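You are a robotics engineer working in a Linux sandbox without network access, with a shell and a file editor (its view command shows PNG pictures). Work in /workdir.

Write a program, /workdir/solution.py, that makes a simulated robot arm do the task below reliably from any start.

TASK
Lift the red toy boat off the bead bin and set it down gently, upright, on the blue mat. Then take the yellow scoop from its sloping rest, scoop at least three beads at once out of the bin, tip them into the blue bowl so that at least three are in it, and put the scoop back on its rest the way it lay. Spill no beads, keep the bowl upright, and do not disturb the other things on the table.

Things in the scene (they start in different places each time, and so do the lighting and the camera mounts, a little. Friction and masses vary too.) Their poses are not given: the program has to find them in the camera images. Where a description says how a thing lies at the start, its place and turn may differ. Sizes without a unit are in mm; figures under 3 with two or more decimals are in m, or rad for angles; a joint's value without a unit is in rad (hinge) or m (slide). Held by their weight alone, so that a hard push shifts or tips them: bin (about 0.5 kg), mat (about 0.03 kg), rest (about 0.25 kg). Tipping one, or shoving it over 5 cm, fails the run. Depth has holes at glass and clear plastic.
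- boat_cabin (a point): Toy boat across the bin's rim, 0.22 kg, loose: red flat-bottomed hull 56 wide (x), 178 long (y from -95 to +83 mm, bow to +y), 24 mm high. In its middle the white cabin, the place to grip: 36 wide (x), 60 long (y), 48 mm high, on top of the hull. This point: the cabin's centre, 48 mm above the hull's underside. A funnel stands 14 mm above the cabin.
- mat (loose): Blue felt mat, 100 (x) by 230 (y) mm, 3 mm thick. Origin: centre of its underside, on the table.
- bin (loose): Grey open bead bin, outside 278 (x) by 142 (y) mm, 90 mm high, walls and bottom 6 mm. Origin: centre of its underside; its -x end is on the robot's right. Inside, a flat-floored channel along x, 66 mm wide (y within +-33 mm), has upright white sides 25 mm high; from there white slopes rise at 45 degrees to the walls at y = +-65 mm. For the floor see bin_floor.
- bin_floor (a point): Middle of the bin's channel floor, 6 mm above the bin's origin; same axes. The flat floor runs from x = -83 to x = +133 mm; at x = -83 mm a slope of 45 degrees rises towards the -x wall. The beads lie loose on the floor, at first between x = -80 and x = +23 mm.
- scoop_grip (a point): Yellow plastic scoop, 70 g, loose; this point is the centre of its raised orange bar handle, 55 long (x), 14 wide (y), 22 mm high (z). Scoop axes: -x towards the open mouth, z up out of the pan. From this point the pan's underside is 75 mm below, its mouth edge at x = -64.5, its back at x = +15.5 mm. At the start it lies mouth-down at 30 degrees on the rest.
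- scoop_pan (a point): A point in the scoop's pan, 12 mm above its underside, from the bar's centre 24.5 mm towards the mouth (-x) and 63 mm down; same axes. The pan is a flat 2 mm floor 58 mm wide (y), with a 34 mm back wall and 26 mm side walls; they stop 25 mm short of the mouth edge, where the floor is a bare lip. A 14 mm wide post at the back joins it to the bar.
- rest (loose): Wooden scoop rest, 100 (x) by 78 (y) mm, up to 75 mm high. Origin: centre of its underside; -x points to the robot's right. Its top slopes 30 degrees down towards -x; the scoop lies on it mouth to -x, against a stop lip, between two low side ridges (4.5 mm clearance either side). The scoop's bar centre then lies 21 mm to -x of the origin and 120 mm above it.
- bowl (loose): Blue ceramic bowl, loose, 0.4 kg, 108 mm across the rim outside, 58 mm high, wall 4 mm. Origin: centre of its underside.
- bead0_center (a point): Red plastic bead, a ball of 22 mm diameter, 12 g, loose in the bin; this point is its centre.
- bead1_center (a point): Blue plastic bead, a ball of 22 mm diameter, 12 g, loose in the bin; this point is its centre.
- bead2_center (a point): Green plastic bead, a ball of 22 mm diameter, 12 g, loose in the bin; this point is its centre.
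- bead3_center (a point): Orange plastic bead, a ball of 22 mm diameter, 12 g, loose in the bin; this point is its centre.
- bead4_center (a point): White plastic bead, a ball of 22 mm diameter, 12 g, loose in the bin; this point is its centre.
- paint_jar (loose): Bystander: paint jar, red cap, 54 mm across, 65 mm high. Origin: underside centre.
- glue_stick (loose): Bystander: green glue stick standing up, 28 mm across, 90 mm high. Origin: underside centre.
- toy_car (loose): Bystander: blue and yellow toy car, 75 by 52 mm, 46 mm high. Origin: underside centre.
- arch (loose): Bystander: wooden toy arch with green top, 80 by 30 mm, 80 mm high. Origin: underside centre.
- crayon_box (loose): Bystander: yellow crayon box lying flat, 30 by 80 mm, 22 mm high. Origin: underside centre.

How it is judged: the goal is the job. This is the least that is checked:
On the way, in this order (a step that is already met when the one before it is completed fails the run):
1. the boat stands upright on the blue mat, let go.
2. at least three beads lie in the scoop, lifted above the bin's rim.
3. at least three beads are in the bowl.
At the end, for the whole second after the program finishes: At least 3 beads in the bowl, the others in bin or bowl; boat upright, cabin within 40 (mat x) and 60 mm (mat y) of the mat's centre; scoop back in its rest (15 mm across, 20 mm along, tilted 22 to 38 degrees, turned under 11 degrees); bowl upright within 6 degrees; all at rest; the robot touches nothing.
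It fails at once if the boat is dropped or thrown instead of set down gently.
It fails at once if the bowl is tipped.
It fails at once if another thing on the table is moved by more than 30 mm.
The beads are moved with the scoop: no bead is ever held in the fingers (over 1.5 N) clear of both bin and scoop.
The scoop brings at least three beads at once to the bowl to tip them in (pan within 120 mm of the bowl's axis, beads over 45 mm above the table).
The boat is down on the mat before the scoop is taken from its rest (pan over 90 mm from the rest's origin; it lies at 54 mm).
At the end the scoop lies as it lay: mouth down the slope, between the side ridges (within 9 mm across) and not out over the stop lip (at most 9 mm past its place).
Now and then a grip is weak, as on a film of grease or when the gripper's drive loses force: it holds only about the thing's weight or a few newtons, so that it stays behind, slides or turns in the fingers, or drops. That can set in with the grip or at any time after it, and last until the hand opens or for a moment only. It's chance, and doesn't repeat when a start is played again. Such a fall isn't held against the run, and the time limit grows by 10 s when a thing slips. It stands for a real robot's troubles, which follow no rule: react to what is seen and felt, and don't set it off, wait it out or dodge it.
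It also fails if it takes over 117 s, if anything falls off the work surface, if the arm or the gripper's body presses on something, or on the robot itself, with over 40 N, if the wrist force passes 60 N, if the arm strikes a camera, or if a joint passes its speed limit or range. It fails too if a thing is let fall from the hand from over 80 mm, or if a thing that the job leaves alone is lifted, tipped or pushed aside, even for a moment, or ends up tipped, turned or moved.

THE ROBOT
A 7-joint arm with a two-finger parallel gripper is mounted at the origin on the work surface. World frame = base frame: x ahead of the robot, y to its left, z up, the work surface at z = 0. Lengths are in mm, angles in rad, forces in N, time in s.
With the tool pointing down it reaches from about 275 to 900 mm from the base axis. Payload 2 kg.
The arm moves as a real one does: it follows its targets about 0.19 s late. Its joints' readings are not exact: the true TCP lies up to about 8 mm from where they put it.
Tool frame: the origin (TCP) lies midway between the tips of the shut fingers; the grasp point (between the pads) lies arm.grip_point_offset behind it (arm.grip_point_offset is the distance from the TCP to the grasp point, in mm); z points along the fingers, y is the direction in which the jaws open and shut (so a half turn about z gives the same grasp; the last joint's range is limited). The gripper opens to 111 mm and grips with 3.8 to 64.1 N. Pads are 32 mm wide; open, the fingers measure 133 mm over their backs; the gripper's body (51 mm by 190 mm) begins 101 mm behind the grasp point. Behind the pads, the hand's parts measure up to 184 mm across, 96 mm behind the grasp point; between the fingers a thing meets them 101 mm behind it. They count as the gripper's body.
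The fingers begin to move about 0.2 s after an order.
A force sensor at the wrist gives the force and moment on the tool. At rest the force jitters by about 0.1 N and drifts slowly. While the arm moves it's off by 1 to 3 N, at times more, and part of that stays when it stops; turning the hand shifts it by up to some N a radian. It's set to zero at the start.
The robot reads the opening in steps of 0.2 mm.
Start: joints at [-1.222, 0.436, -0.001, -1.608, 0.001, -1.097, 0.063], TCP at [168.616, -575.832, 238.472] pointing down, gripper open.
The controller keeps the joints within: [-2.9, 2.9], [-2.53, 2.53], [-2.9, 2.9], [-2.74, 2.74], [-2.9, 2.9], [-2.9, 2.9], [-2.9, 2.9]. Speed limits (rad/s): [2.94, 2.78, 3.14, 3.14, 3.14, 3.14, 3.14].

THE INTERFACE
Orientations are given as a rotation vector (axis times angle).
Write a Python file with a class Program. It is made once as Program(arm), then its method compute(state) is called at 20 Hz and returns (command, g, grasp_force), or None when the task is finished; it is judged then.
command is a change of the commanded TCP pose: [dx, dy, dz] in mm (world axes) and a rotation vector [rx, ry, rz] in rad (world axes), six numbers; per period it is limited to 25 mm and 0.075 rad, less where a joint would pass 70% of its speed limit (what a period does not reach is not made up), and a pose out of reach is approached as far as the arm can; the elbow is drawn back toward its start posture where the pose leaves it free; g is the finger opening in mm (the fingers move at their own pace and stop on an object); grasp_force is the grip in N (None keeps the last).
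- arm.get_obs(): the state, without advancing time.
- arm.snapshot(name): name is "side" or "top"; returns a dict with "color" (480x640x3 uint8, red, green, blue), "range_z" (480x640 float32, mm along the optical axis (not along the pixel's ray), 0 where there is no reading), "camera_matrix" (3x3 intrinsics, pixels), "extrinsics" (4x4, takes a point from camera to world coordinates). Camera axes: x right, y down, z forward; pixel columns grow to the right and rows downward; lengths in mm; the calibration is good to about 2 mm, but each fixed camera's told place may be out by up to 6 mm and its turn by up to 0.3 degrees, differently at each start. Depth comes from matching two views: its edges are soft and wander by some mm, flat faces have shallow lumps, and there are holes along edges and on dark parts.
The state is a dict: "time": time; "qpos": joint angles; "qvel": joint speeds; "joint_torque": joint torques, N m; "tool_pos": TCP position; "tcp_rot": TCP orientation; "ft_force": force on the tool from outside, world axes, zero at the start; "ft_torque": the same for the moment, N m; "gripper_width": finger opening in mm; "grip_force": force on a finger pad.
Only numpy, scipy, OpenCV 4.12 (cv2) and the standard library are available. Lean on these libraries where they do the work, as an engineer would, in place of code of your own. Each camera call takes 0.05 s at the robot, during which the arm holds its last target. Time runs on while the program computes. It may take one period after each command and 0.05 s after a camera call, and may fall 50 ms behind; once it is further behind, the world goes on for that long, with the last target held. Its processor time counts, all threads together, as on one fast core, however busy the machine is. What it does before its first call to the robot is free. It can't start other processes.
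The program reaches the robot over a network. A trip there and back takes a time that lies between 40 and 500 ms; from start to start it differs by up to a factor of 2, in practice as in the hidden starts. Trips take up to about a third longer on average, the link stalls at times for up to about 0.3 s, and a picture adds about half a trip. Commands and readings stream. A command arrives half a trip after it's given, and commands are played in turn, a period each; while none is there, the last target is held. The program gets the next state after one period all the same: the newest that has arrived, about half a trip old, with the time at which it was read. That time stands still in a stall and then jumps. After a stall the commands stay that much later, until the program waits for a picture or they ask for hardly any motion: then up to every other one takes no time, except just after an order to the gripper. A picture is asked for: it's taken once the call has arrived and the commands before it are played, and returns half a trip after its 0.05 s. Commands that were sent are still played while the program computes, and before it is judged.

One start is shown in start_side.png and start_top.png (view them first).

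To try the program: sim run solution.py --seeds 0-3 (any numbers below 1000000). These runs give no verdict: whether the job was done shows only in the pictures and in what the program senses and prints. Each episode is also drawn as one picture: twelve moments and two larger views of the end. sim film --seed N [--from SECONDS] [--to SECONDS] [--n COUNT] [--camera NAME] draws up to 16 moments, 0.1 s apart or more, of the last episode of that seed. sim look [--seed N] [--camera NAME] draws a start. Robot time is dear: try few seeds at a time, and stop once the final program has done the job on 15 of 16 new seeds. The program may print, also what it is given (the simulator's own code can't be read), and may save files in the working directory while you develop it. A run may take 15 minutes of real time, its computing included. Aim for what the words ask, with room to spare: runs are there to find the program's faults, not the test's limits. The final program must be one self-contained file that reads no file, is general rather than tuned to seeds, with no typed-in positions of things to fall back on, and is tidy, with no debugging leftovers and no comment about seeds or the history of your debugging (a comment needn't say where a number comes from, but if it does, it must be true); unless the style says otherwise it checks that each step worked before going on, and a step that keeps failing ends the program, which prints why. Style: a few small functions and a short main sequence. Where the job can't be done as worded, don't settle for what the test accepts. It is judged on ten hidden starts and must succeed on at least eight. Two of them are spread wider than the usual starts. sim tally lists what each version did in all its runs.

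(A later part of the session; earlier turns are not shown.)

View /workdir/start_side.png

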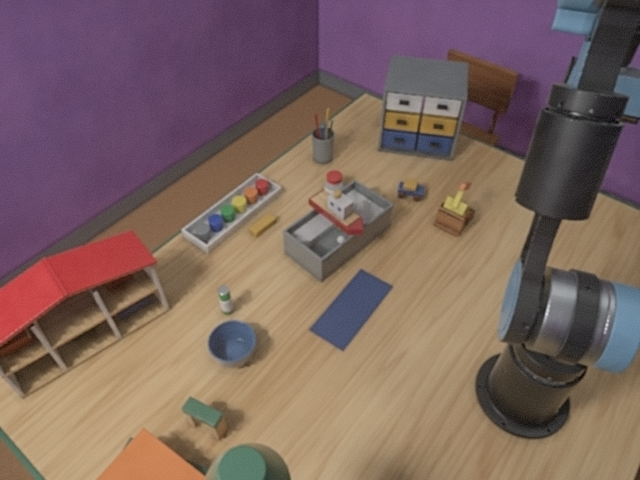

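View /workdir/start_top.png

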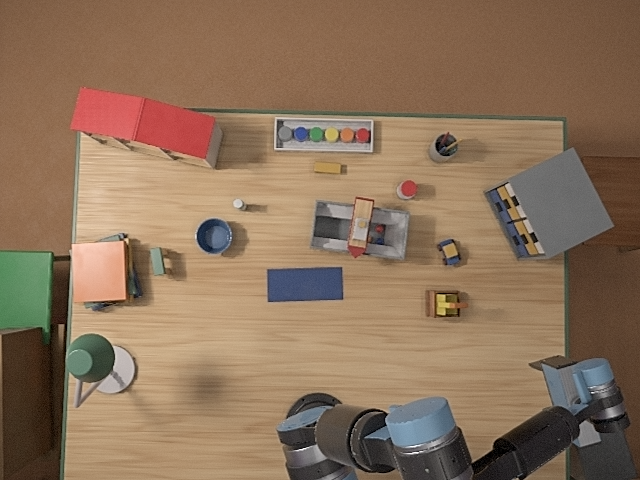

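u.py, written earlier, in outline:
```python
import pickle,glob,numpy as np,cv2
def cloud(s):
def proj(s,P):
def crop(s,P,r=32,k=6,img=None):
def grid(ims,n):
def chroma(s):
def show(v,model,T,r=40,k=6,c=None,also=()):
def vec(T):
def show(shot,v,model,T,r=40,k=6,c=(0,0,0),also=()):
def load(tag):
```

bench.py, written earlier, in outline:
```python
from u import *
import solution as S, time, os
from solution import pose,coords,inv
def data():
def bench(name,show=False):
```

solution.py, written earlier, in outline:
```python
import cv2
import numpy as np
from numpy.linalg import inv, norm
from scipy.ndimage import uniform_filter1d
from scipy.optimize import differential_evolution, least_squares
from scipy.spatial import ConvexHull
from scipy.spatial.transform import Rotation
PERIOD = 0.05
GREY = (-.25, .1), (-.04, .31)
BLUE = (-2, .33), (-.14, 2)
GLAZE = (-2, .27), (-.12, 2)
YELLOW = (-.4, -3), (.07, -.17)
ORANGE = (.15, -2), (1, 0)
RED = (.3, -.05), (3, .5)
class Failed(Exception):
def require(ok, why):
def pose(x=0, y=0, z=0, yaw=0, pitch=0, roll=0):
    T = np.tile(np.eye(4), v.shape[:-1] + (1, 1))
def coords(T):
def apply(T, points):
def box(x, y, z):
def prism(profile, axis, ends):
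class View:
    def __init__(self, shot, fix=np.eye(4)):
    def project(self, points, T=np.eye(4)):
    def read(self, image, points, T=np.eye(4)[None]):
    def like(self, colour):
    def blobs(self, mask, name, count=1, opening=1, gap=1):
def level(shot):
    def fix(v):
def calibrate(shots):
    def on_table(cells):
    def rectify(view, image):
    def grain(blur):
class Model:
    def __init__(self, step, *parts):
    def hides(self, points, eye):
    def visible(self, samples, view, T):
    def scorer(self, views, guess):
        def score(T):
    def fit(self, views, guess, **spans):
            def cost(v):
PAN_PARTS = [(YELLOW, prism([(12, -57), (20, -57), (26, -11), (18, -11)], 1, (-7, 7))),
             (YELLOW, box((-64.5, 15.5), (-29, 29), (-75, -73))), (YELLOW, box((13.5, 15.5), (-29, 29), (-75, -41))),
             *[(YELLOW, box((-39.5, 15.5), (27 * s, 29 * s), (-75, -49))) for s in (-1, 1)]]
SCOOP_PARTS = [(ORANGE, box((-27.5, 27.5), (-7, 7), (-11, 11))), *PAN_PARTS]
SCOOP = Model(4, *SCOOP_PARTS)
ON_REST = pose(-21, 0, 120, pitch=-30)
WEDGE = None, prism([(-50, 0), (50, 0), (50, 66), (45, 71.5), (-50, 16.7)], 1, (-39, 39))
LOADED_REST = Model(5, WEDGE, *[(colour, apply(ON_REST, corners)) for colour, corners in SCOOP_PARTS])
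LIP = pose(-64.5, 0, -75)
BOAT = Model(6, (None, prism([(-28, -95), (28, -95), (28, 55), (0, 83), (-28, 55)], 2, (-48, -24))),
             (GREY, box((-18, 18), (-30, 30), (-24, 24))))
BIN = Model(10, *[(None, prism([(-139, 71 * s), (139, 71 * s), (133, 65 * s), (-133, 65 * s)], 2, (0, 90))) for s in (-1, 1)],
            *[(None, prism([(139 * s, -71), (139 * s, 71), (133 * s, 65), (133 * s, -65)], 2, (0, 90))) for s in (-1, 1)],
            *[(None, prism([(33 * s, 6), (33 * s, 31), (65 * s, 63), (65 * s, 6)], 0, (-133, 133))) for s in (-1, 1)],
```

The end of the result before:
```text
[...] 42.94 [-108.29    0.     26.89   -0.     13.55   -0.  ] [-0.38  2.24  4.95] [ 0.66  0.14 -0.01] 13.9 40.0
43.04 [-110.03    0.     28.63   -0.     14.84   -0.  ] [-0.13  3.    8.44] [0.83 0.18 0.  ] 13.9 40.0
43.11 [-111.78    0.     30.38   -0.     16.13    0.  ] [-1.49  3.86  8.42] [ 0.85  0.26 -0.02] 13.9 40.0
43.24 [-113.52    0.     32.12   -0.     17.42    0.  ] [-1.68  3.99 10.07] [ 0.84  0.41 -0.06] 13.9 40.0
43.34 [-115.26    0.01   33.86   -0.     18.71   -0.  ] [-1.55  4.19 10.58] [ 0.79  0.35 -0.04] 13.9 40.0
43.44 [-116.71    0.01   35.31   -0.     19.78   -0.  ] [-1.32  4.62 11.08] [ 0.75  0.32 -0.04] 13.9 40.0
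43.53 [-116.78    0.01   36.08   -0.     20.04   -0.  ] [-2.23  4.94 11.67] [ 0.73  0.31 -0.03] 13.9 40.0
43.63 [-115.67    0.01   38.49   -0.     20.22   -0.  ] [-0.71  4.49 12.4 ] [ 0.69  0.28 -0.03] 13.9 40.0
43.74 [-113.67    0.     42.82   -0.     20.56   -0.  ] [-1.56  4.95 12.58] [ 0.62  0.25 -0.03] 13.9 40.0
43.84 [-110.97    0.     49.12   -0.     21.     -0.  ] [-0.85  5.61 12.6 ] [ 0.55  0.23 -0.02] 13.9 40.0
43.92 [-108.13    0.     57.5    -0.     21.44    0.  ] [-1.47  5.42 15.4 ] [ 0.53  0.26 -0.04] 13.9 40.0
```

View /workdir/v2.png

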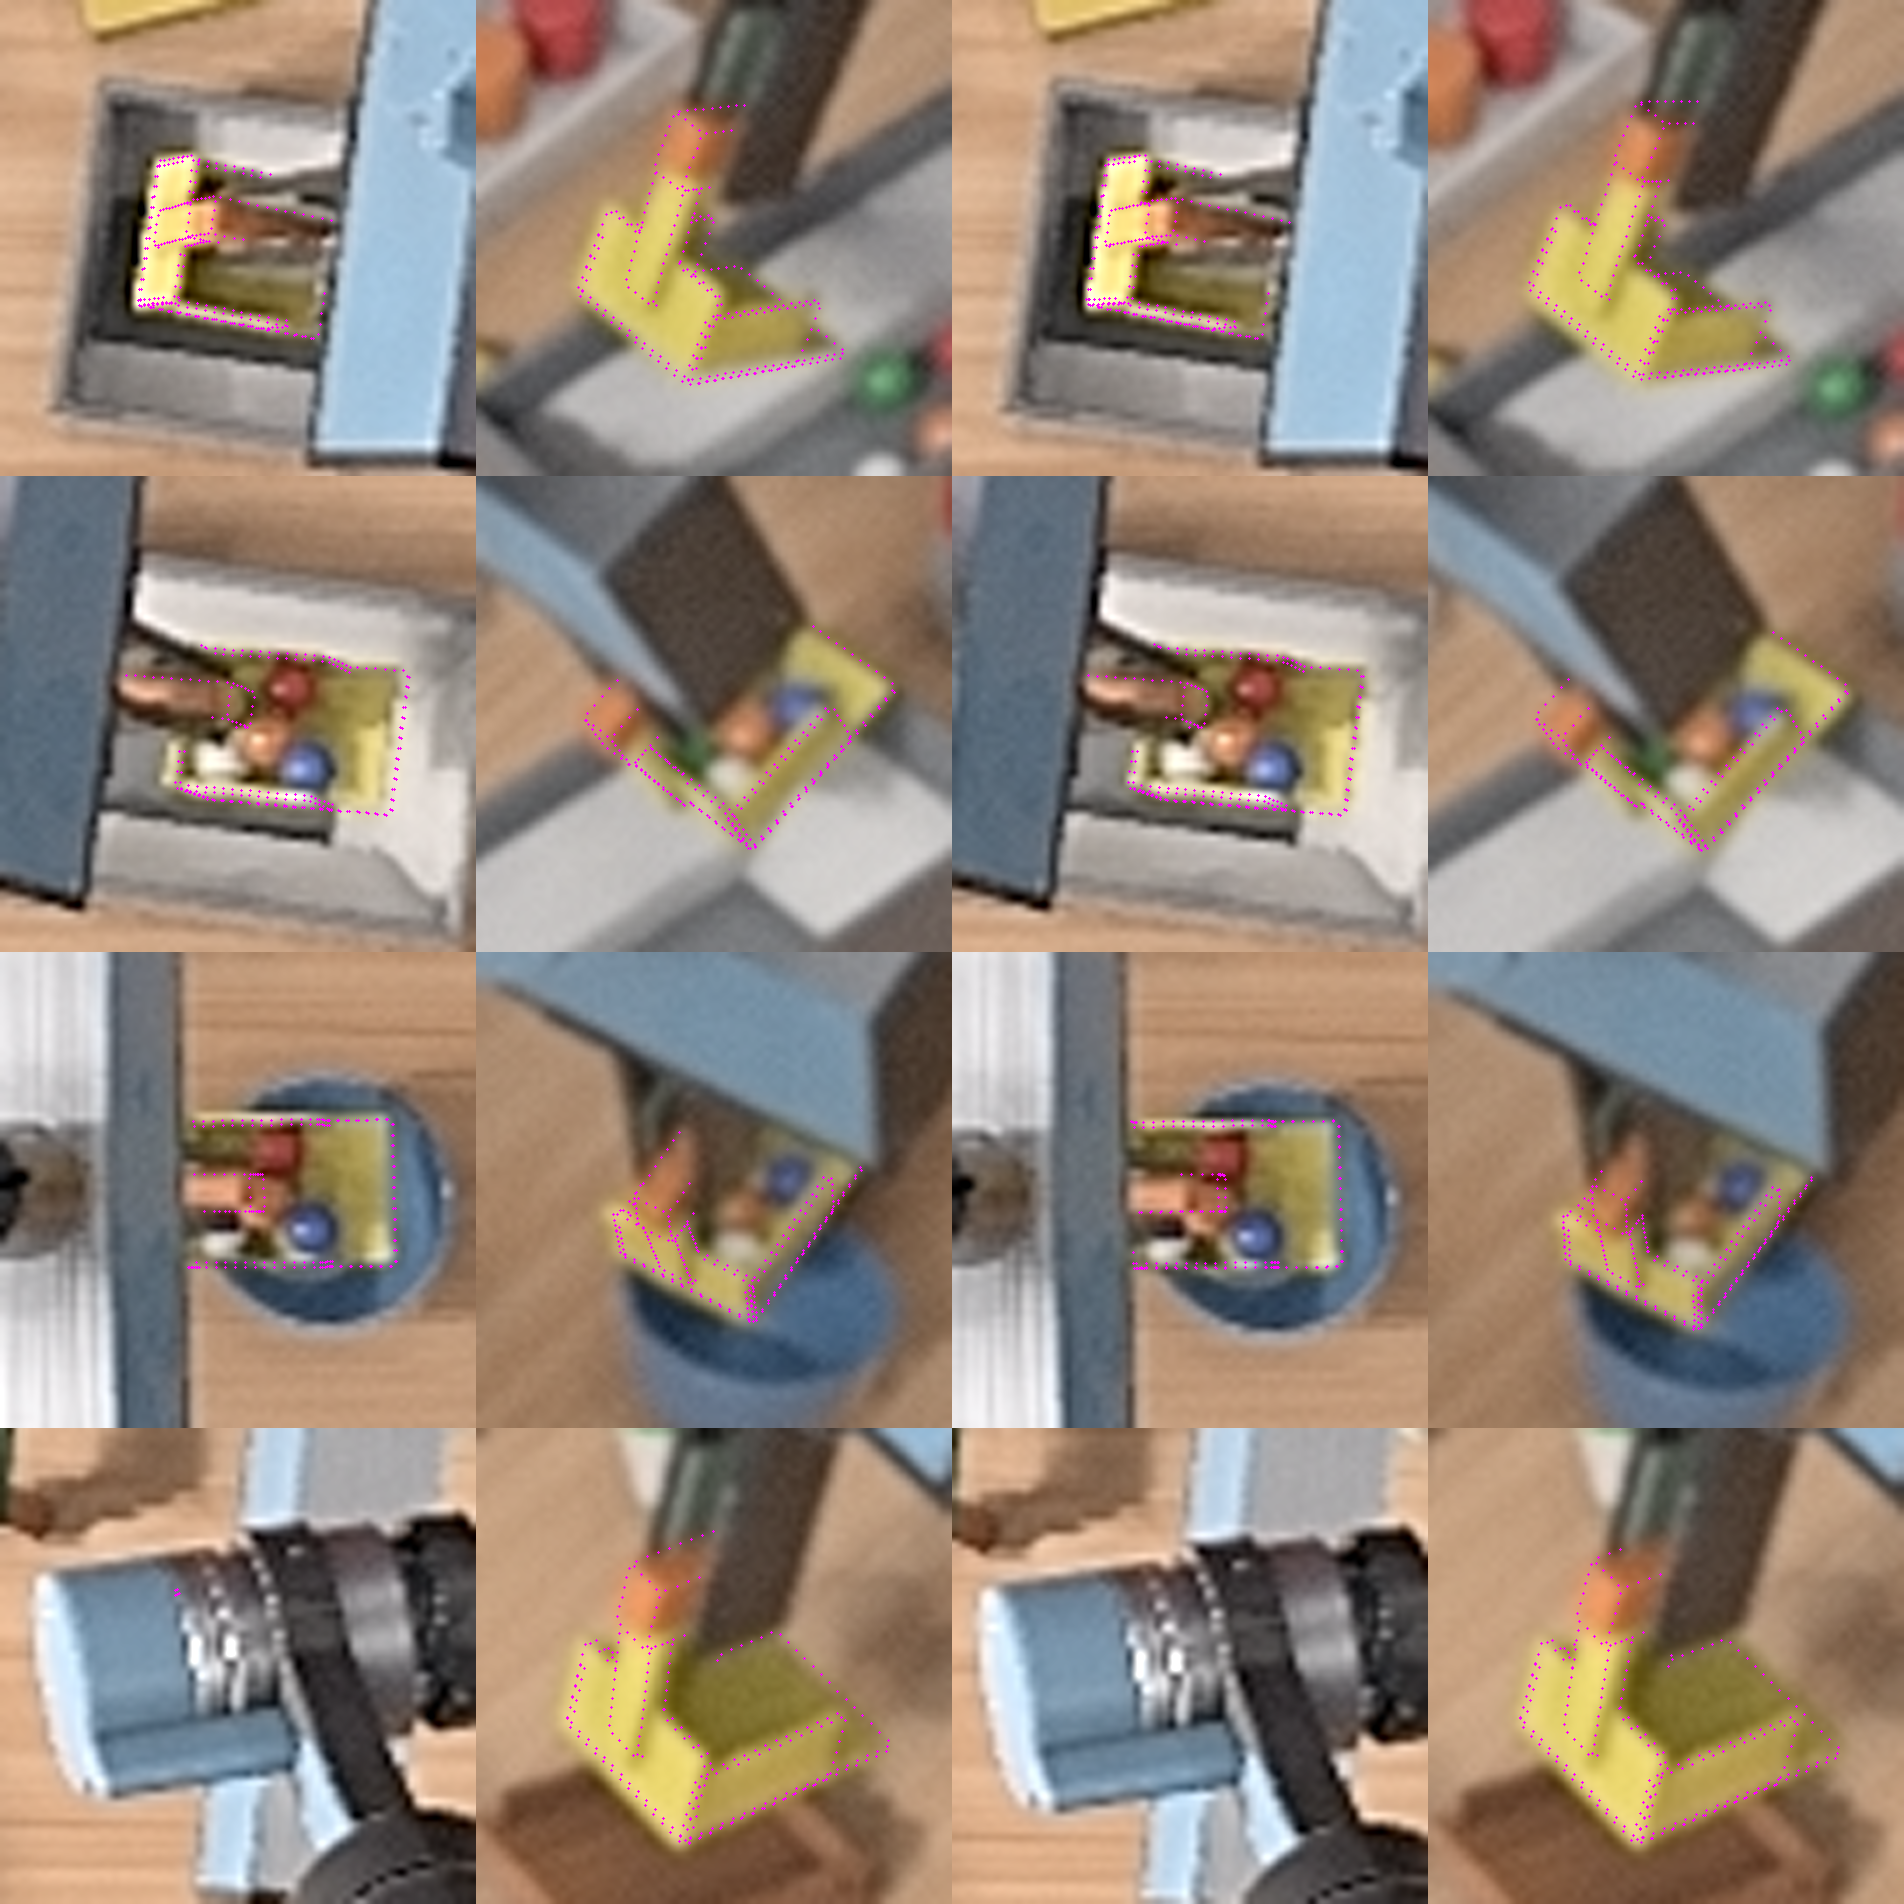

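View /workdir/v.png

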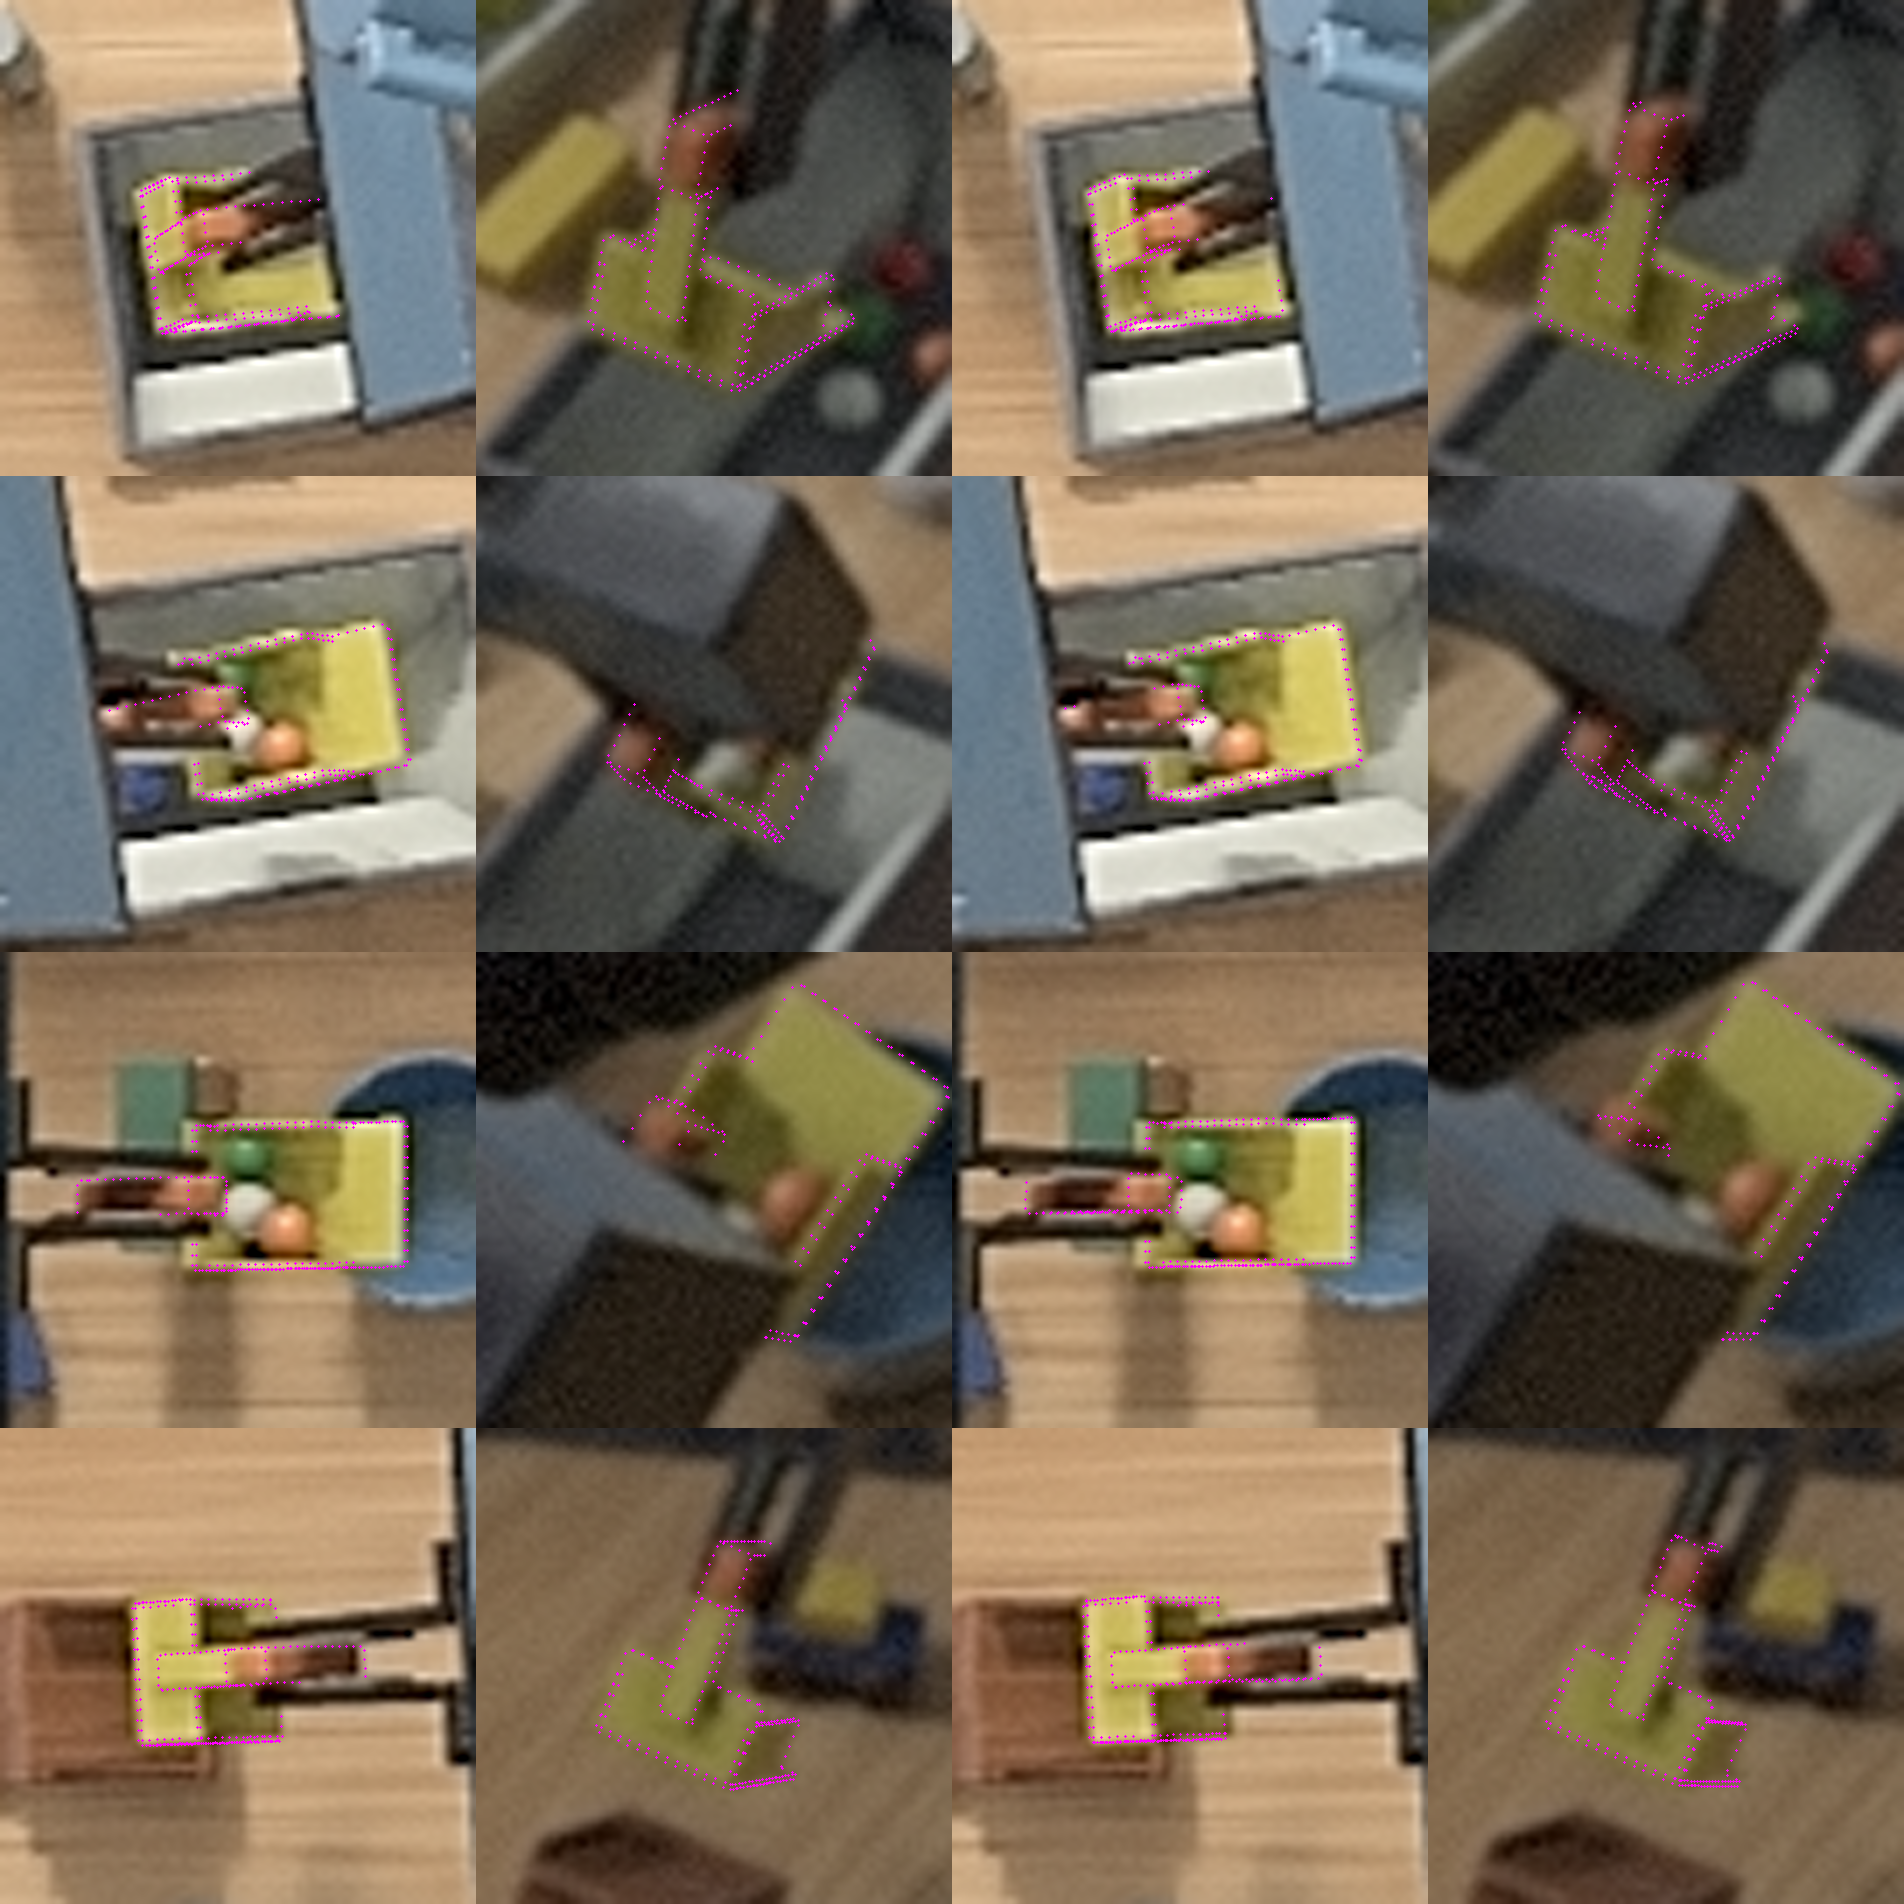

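```bash
cd /workdir; python3 - <<'E'
from u import *
import solution as S
for t in (5965,5964,10171,10173,10174):
    r=pickle.load(open(f'data/r{t}.pkl','rb'));L=r['log']
    i=[k for k,l in enumerate(L) if l['grip_force']>10][0]
    print(t,'fz',np.array([l['ft_force'][2] for l in L[i:i+130:4]]).round(1))
    print('   z',np.array([l['tool_pos'][2] for l in L[i:i+130:4]]).round(0))
    q=np.array([l['qpos'] for l in L]);print('   q',q.min(0),q.max(0))
for t,b in ((10171,(632.32,-16.71,1.57,81.84)),(10174,(623.88,11.98,2.1,83.16))):
    r=pickle.load(open(f'data/r{t}.pkl','rb'));print();trace(r,34,43,4,S.pose(*b))
E
```

```text
5965 fz [-1.9  0.2 -0.  -1.3 -1.6 -1.3 -0.4 -0.4  0.   0.4 -1.1 -1.9 -2.6 -2.5 -2.9 -0.2 -3.1 -2.7 18.1 18.8 19.3 17.8 17.5 17.5 17.3 17.3 17.  16.8 19.2 18.4 18.5
 18.3 19. ]
   z [125. 125. 125. 126. 131. 139. 140. 140. 140. 140. 140. 140. 139. 139. 135. 119.  95.  68.  56.  53.  53.  53.  53.  53.  53.  53.  52.  52.  52.  51.  48.
  44.  43.]
   q [-1.22  0.22 -0.34 -2.13 -0.16 -1.1   0.06] [ 0.6   0.58  0.32 -1.61  0.25 -0.46  1.89]
5964 fz [-1.6  0.4 -0.1 -1.3 -1.3 -1.  -0.4  0.6  1.8  1.6  0.3  1.9 -1.1 -1.   0.1 -1.  -1.3 -1.9  5.8 21.5 20.9 20.3 20.  20.  19.9 19.9 19.5 19.2 19.9 20.3 21.2
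 19.9 20.3]
   z [132. 132. 131. 132. 137. 145. 147. 147. 146. 146. 146. 146. 145. 145. 142. 130. 104.  77.  62.  59.  58.  58.  58.  58.  58.  58.  58.  58.  58.  57.  54.
  51.  49.]
   q [-1.22  0.19 -0.37 -2.16 -0.16 -1.1   0.05] [ 0.29  0.57  0.35 -1.61  0.26 -0.46  1.43]
10171 fz [ 0.1  0.5  0.8 -2.  -3.2 -2.2 -1.8 -2.3 -2.5 -2.4 -1.3 -0.6 -2.5 -1.7 -2.6 -4.2 -1.6 -1.9 -2.6 -3.  -2.1 -1.7 -1.9 -2.  -1.3 -1.9 -2.2 -2.3  0.1  5.9 -0.1
 -1.3  9.4]
   z [120. 120. 120. 121. 127. 136. 140. 140. 140. 139. 139. 139. 139. 138. 138. 138. 137. 127. 106.  76.  61.  56.  56.  56.  55.  51.  42.  37.  35.  34.  35.
  35.  34.]
   q [-1.22  0.1  -0.36 -2.26 -0.42 -1.26  0.06] [ 0.65  0.8   0.32 -1.57  0.63 -0.48  2.08]
10173 fz [-0.2  0.8  0.4 -1.9 -2.6 -1.5 -2.  -2.  -2.3 -2.5 -1.3 -0.9 -3.6 -2.3 -1.9 -2.5 -0.1  0.2 -1.5 -1.9 -2.1 -1.4 -1.9 -1.7 -2.  -2.  -1.9 -1.7 -1.8  2.7 -1.5
 -2.   2.7]
   z [125. 125. 125. 126. 134. 142. 145. 145. 145. 143. 144. 143. 143. 143. 142. 142. 141. 133. 117.  84.  66.  60.  59.  59.  58.  55.  48.  41.  39.  39.  39.
  39.  39.]
   q [-1.22  0.07 -0.35 -2.27 -0.35 -1.44  0.05] [ 1.    0.8   0.35 -1.3   0.79 -0.44  2.58]
10174 fz [ 0.9  0.6  1.  -2.1 -1.3 -1.5 -1.8 -1.7 -1.6 -1.1 -1.1 -1.8 -2.8 -1.4 -2.4 -0.9 -1.  -0.6 -2.4 -2.1 -1.3 -1.6 -2.2 -1.9 -1.  -1.8 -1.6 -1.4 -1.6 -1.4 -1.5
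 -1.6 -1.4]
   z [116. 116. 116. 116. 121. 131. 135. 136. 136. 134. 135. 135. 136. 136. 137. 135. 124.  95.  71.  58.  56.  56.  55.  53.  47.  40.  36.  35.  35.  35.  35.
  35.  34.]
   q [-1.22  0.06 -0.29 -2.29 -0.33 -1.33  0.06] [ 0.42  0.79  0.32 -1.4   0.7  -0.48  2.09]

34.14 [ 35.  -0.   4.  -0. -28.  -0.] [ 0.42 -0.48  0.  ] [-0.53  0.06  0.  ] 13.9 40.0
34.35 [ 35.    -0.     4.03  -0.   -28.    -0.  ] [ 0.44 -0.28  2.48] [-0.39  0.15  0.01] 13.9 40.0
34.39 [ 30.    -0.     5.95  -0.   -28.    -0.  ] [-0.14 -0.36  3.37] [-0.34  0.18  0.02] 13.9 40.0
34.73 [ 20.    -0.     5.95  -0.   -28.    -0.  ] [-1.15 -0.49 10.77] [0.05 0.51 0.09] 13.9 40.0
34.93 [ 10.     0.     5.95  -0.   -28.    -0.  ] [-0.27  2.45 10.5 ] [0.85 0.25 0.06] 13.9 40.0
35.13 [  0.07   0.     5.95  -0.   -27.66  -0.  ] [1.67 1.12 7.77] [ 0.61 -0.08 -0.02] 13.9 40.0
35.33 [ -9.56   0.     5.95  -0.   -25.74  -0.  ] [0.49 0.96 5.32] [ 0.18  0.   -0.01] 13.9 40.0
35.54 [-19.13   0.     5.95  -0.   -23.48  -0.  ] [ 0.33 -0.64  0.62] [-0.48  0.06  0.  ] 13.9 40.0
35.73 [-28.69   0.     5.95  -0.   -21.22  -0.  ] [0.22 1.03 3.59] [-0.01  0.02 -0.01] 13.9 40.0
35.94 [-38.26   0.     5.95  -0.   -18.96  -0.  ] [0.28 0.27 0.07] [-0.45  0.05 -0.  ] 13.9 40.0
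36.14 [-47.83   0.     5.95  -0.   -16.7   -0.  ] [-0.56  0.38 -0.38] [-0.4   0.04 -0.  ] 13.9 40.0
36.33 [-54.52   0.     5.95  -0.   -15.11  -0.  ] [ 0.57 -0.65 -0.56] [-0.38  0.05 -0.  ] 13.9 40.0
36.54 [-57.42   0.     5.95  -0.   -14.75  -0.  ] [ 1.04 -0.37 -0.33] [-0.32  0.03  0.  ] 13.9 40.0
36.73 [-62.25   0.     5.95  -0.   -14.25  -0.  ] [ 0.12  0.57 -0.89] [-0.22  0.04 -0.  ] 13.9 40.0
36.94 [-67.08   0.     5.95  -0.   -13.75  -0.  ] [ 0.91  0.55 -0.67] [-0.19  0.01  0.  ] 13.9 40.0
37.11 [-71.92   0.     5.95  -0.   -13.25   0.  ] [ 0.23 -0.56 -0.62] [-0.21  0.02 -0.  ] 13.9 40.0
37.34 [-76.75   0.     5.95  -0.   -12.75   0.  ] [ 0.65  0.37 -0.3 ] [-0.2   0.01  0.  ] 13.9 40.0
37.53 [-81.58   0.     5.95  -0.   -12.25   0.  ] [ 0.37 -0.06 -0.85] [-0.12  0.01 -0.01] 13.9 40.0
37.74 [-85.     0.     6.92  -0.   -10.     0.  ] [ 0.23  0.18 -0.5 ] [-0.13  0.   -0.  ] 13.9 40.0
37.95 [-87.     0.     8.85  -0.    -6.     0.  ] [ 0.92  0.21 -0.35] [-0.14  0.02  0.  ] 13.9 40.0
38.15 [-89.     0.    10.78  -0.    -2.     0.  ] [0.72 2.02 0.63] [ 0.48 -0.12 -0.03] 13.9 40.0
38.31 [-91.74   0.    13.49  -0.     1.29  -0.  ] [ 0.85  1.05 -0.63] [ 0.13 -0.07 -0.01] 13.9 40.0
38.53 [-95.23   0.    16.98  -0.     3.87  -0.  ] [ 0.21 -0.07 -0.4 ] [-0.01 -0.01  0.01] 13.9 40.0
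38.75 [-98.71   0.    20.46  -0.     6.45  -0.  ] [ 0.77  0.56 -1.73] [ 0.1  -0.03  0.  ] 13.9 40.0
38.92 [-102.19    0.     23.94   -0.      9.03    0.  ] [ 0.75 -0.15 -1.06] [ 0.17 -0.03  0.01] 13.9 40.0
39.15 [-105.68    0.     27.43   -0.     11.61   -0.  ] [ 0.26  0.56 -1.65] [ 0.17 -0.04  0.01] 13.9 40.0
39.33 [-109.16    0.     30.91   -0.     14.19    0.  ] [-0.02  0.39 -1.78] [ 0.26 -0.04  0.01] 13.9 40.0
39.54 [-112.64    0.     34.4    -0.     16.77    0.  ] [ 0.16 -0.26 -1.76] [ 0.33 -0.06  0.01] 13.9 40.0
39.73 [-116.13    0.     37.88   -0.     19.35   -0.  ] [ 0.48 -0.41 -1.02] [ 0.39 -0.06  0.01] 13.9 40.0
39.95 [-116.33    0.     40.2    -0.     20.11   -0.  ] [ 0.38  0.12 -1.71] [ 0.46 -0.07  0.  ] 13.9 40.0
40.14 [-112.33    0.     48.86   -0.     20.78    0.  ] [ 0.26 -0.29 -1.61] [ 0.52 -0.07  0.01] 13.9 40.0
40.34 [-106.87    0.     65.14   -0.     21.63    0.  ] [ 0.37 -0.18 -1.85] [ 0.59 -0.08  0.  ] 13.9 40.0
40.54 [-103.75    0.     83.5    -0.     22.      0.  ] [ 0.73 -0.48 -1.63] [ 0.58 -0.09  0.01] 13.9 40.0
40.75 [-102.5     0.    102.25   -0.     22.      0.  ] [ 0.3  -0.75 -1.73] [ 0.61 -0.09  0.  ] 13.9 40.0
40.95 [-101.25    0.    121.     -0.     22.      0.  ] [ 0.39 -0.76 -2.27] [ 0.64 -0.09  0.01] 13.9 40.0
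41.14 [-100.35    0.    134.54   -0.     22.      0.  ] [-0.31  0.27 -1.89] [ 0.62 -0.1   0.01] 13.9 40.0
41.31 [-100.      0.    139.75   -0.     22.      0.  ] [ 1.37  0.28 -1.97] [ 0.62 -0.09  0.  ] 13.9 40.0
41.54 [-100.      0.    139.75   -0.     22.      0.  ] [ 0.21 -0.79 -0.9 ] [ 0.62 -0.09  0.01] 13.9 40.0
41.74 [-100.      0.    139.75   -0.     22.      0.  ] [ 0.8  -0.11 -1.35] [ 0.61 -0.09  0.01] 13.9 40.0
41.94 [-100.      0.    139.75   -0.     22.      0.  ] [ 0.49 -0.62 -1.76] [ 0.62 -0.09  0.01] 13.9 40.0
42.97 [-104.96    6.98  146.13    0.32   24.95    0.  ] [ 0.52 -0.17 -1.7 ] [ 0.62 -0.09  0.01] 13.9 40.0

34.12 [ 35.    0.    8.2  -0.  -28.    0. ] [-0.1  -0.21 -0.42] [-0.54  0.06  0.  ] 13.9 39.9
34.34 [ 35.    0.    7.6  -0.  -28.    0. ] [-0.16 -0.31 -0.56] [-0.55  0.06  0.01] 13.9 39.9
34.47 [ 35.   0.   7.  -0. -28.   0.] [ 0.15 -0.26 -0.76] [-0.54  0.06  0.01] 13.9 39.9
34.74 [ 35.    0.    6.4  -0.  -28.    0. ] [-0.53 -0.15 -0.97] [-0.54  0.06  0.01] 13.9 39.9
34.93 [ 35.    0.    5.8  -0.  -28.    0. ] [-0.38 -0.28 -0.84] [-0.54  0.06  0.01] 13.9 39.9
35.14 [ 35.    0.    5.2  -0.  -28.    0. ] [-0.21 -0.29 -0.91] [-0.55  0.06  0.  ] 13.9 39.9
35.33 [ 35.    0.    4.6  -0.  -28.    0. ] [ 0.33 -0.26 -0.84] [-0.55  0.07  0.  ] 13.9 39.9
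35.50 [ 35.   0.   4.  -0. -28.   0.] [ 0.05 -0.05 -0.83] [-0.55  0.06  0.01] 13.9 39.9
35.73 [ 35.    0.    3.4  -0.  -28.    0. ] [ 0.08 -0.36 -0.92] [-0.55  0.06  0.01] 13.9 39.9
35.94 [ 35.    0.    2.8  -0.  -28.    0. ] [-0.04 -0.1  -0.24] [-0.49  0.07  0.01] 13.9 39.9
36.13 [ 33.5    0.     4.09  -0.   -28.    -0.  ] [-1.01 -0.19  4.52] [-0.23  0.24  0.07] 13.9 39.9
36.34 [ 25.     0.     5.05  -0.   -28.     0.  ] [-2.22 -0.31  9.34] [0.09 0.51 0.16] 13.9 39.9
36.53 [ 15.     0.     5.05  -0.   -28.     0.  ] [-2.58 -0.8  12.33] [0.22 0.63 0.2 ] 13.9 40.0
36.72 [  5.     0.     5.05  -0.   -28.     0.  ] [-1.06  3.52 11.46] [1.37 0.21 0.13] 13.9 39.9
36.94 [ -5.     0.     5.05  -0.   -26.82  -0.  ] [0.07 3.05 6.65] [ 0.79 -0.13 -0.  ] 13.9 39.9
37.14 [-15.     0.     5.05  -0.   -24.45   0.  ] [1.22 2.32 5.25] [ 0.56 -0.09  0.01] 13.9 40.0
37.34 [-25.     0.     5.05  -0.   -22.09   0.  ] [0.29 2.77 4.  ] [ 0.26 -0.04  0.01] 13.9 40.0
37.54 [-35.     0.     5.05  -0.   -19.73   0.  ] [-0.54  1.93  6.02] [ 0.53 -0.11  0.01] 13.9 39.9
37.59 [-45.     0.     5.05  -0.   -17.36   0.  ] [0.54 1.15 5.95] [ 0.49 -0.09  0.02] 13.9 39.9
37.94 [-53.5    0.     5.05  -0.   -15.35  -0.  ] [-0.57 -0.13  1.33] [-0.29  0.03  0.01] 13.9 40.0
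38.13 [-56.21   0.     5.05  -0.   -14.87  -0.  ] [ 0.35  0.12 -1.28] [-0.38  0.04  0.  ] 13.9 40.0
38.33 [-61.04   0.     5.05  -0.   -14.37  -0.  ] [-0.63  0.25 -0.34] [-0.33  0.04 -0.  ] 13.9 40.0
38.52 [-65.88   0.01   5.05  -0.   -13.87  -0.  ] [ 0.13  0.49 -1.24] [-0.2   0.02 -0.  ] 13.9 40.0
38.74 [-70.71   0.01   5.05  -0.   -13.37  -0.  ] [-0.48  0.26 -1.46] [-0.22  0.05  0.01] 13.9 40.0
38.92 [-75.54   0.01   5.05  -0.   -12.87  -0.  ] [-0.09 -0.73 -1.24] [-0.23  0.03  0.01] 13.9 40.0
39.12 [-80.38   0.01   5.05  -0.   -12.37   0.  ] [ 0.49 -0.42 -1.52] [-0.22  0.02  0.  ] 13.9 40.0
39.33 [-84.46   0.01   5.5   -0.   -11.08  -0.  ] [-0.03 -0.35 -1.25] [-0.16  0.01  0.01] 13.9 40.0
39.53 [-86.31   0.01   7.28  -0.    -7.38   0.  ] [ 0.55  1.03 -1.29] [-0.1  -0.09  0.01] 13.9 40.0
39.73 [-88.16   0.01   9.07  -0.    -3.69   0.  ] [ 1.03  0.44 -1.1 ] [-0.09 -0.2   0.01] 13.9 40.0
39.93 [-90.14   0.01  11.    -0.    -0.09   0.  ] [0.05 2.38 0.32] [ 0.58 -0.16 -0.01] 13.9 40.0
40.12 [-93.49   0.01  14.34  -0.     2.58  -0.  ] [-0.16 -0.46 -1.13] [-0.08  0.02  0.01] 13.9 40.0
40.33 [-96.97   0.01  17.82  -0.     5.16  -0.  ] [ 0.03 -0.35 -1.62] [ 0.02 -0.    0.  ] 13.9 40.0
40.54 [-100.45    0.01   21.31   -0.      7.74    0.  ] [-0.32  0.01 -1.39] [ 0.12 -0.01  0.  ] 13.9 40.0
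40.70 [-103.94    0.01   24.79   -0.     10.32   -0.  ] [-0.78  0.51 -1.26] [ 0.26  0.17 -0.05] 13.9 40.0
40.94 [-107.42    0.01   28.27   -0.     12.9    -0.  ] [ 0.13 -0.17 -1.69] [ 0.2  -0.03  0.01] 13.9 40.0
41.12 [-110.91    0.01   31.76   -0.     15.48    0.  ] [ 0.23  0.02 -0.93] [ 0.23 -0.02  0.01] 13.9 40.0
41.33 [-114.39    0.01   35.24   -0.     18.06    0.  ] [ 0.16  0.32 -1.19] [ 0.33 -0.04  0.  ] 13.9 40.0
41.54 [-117.      0.01   37.85   -0.     20.      0.  ] [ 0.65 -1.07 -0.94] [ 0.39 -0.04 -0.  ] 13.9 40.0
41.73 [-114.78    0.01   42.67   -0.     20.37    0.  ] [-0.49  0.53 -1.08] [ 0.45 -0.04  0.  ] 13.9 40.0
41.94 [-109.57    0.01   55.31   -0.     21.22    0.  ] [-0.05  0.2  -1.24] [ 0.51 -0.06 -0.  ] 13.9 40.0
42.12 [-104.94    0.01   73.35   -0.     21.89    0.  ] [-0.26  0.18 -1.26] [ 0.57 -0.06 -0.  ] 13.9 40.0
42.34 [-103.13    0.01   91.98   -0.     22.     -0.  ] [-0.03 -0.64 -0.98] [ 0.56 -0.06  0.01] 13.9 40.0
42.54 [-101.88    0.01  110.73   -0.     22.     -0.  ] [ 0.15 -0.57 -0.87] [ 0.6  -0.06  0.01] 13.9 40.0
42.74 [-100.73    0.01  127.92   -0.     22.     -0.  ] [-1.01  0.66 -1.29] [ 0.6  -0.07  0.01] 13.9 40.0
42.93 [-100.11    0.01  137.29   -0.     22.     -0.  ] [ 0.66 -0.87 -1.55] [ 0.6  -0.07  0.  ] 13.9 40.0
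```

```bash
cd /workdir; python3 - <<'E'
from bench import *
H=np.zeros((1100//4,1700//4),np.float32)
for sh,fx,_,_ in ST:
    for v in map(S.View,sh,fx):
        p=v.xyz[np.isfinite(v.z)&(v.z>100)];i=((1000-p[:,0])/4).astype(int);j=((850-p[:,1])/4).astype(int);ok=(i>=0)&(i<H.shape[0])&(j>=0)&(j<H.shape[1])
        np.maximum.at(H,(i[ok],j[ok]),p[ok,2])
im=cv2.resize(cv2.applyColorMap(np.uint8(np.clip(H/600*255,0,255)),cv2.COLORMAP_TURBO),None,fx=4,fy=4,interpolation=0)
for x in range(0,1000,100): cv2.putText(im,str(x),(850,1000-x),0,.5,(255,255,255));cv2.line(im,(0,1000-x),(1700,1000-x),(90,90,90))
for y in range(-800,900,100): cv2.putText(im,str(y),(850-y,15),0,.5,(255,255,255));cv2.line(im,(850-y,0),(850-y,1100),(90,90,90))
for x,y in((700,-650),(850,500),(200,560),(450,680)): print(x,y,H[(1000-x)//4,(850-y)//4])
cv2.imwrite('v.png',im)
ims=[]
for k in (3,5,13):
    for n in '01': ims.append(crop(D[k]['top'+n],ST[k][2][:3,3]+[0,60,-100],40,5))
cv2.imwrite('v2.png',grid(ims,6))
E
```

View /workdir/v.png

View /workdir/v2.png

```text
700 -650 241.61328
850 500 244.27649
200 560 392.52686
450 680 104.062256
```

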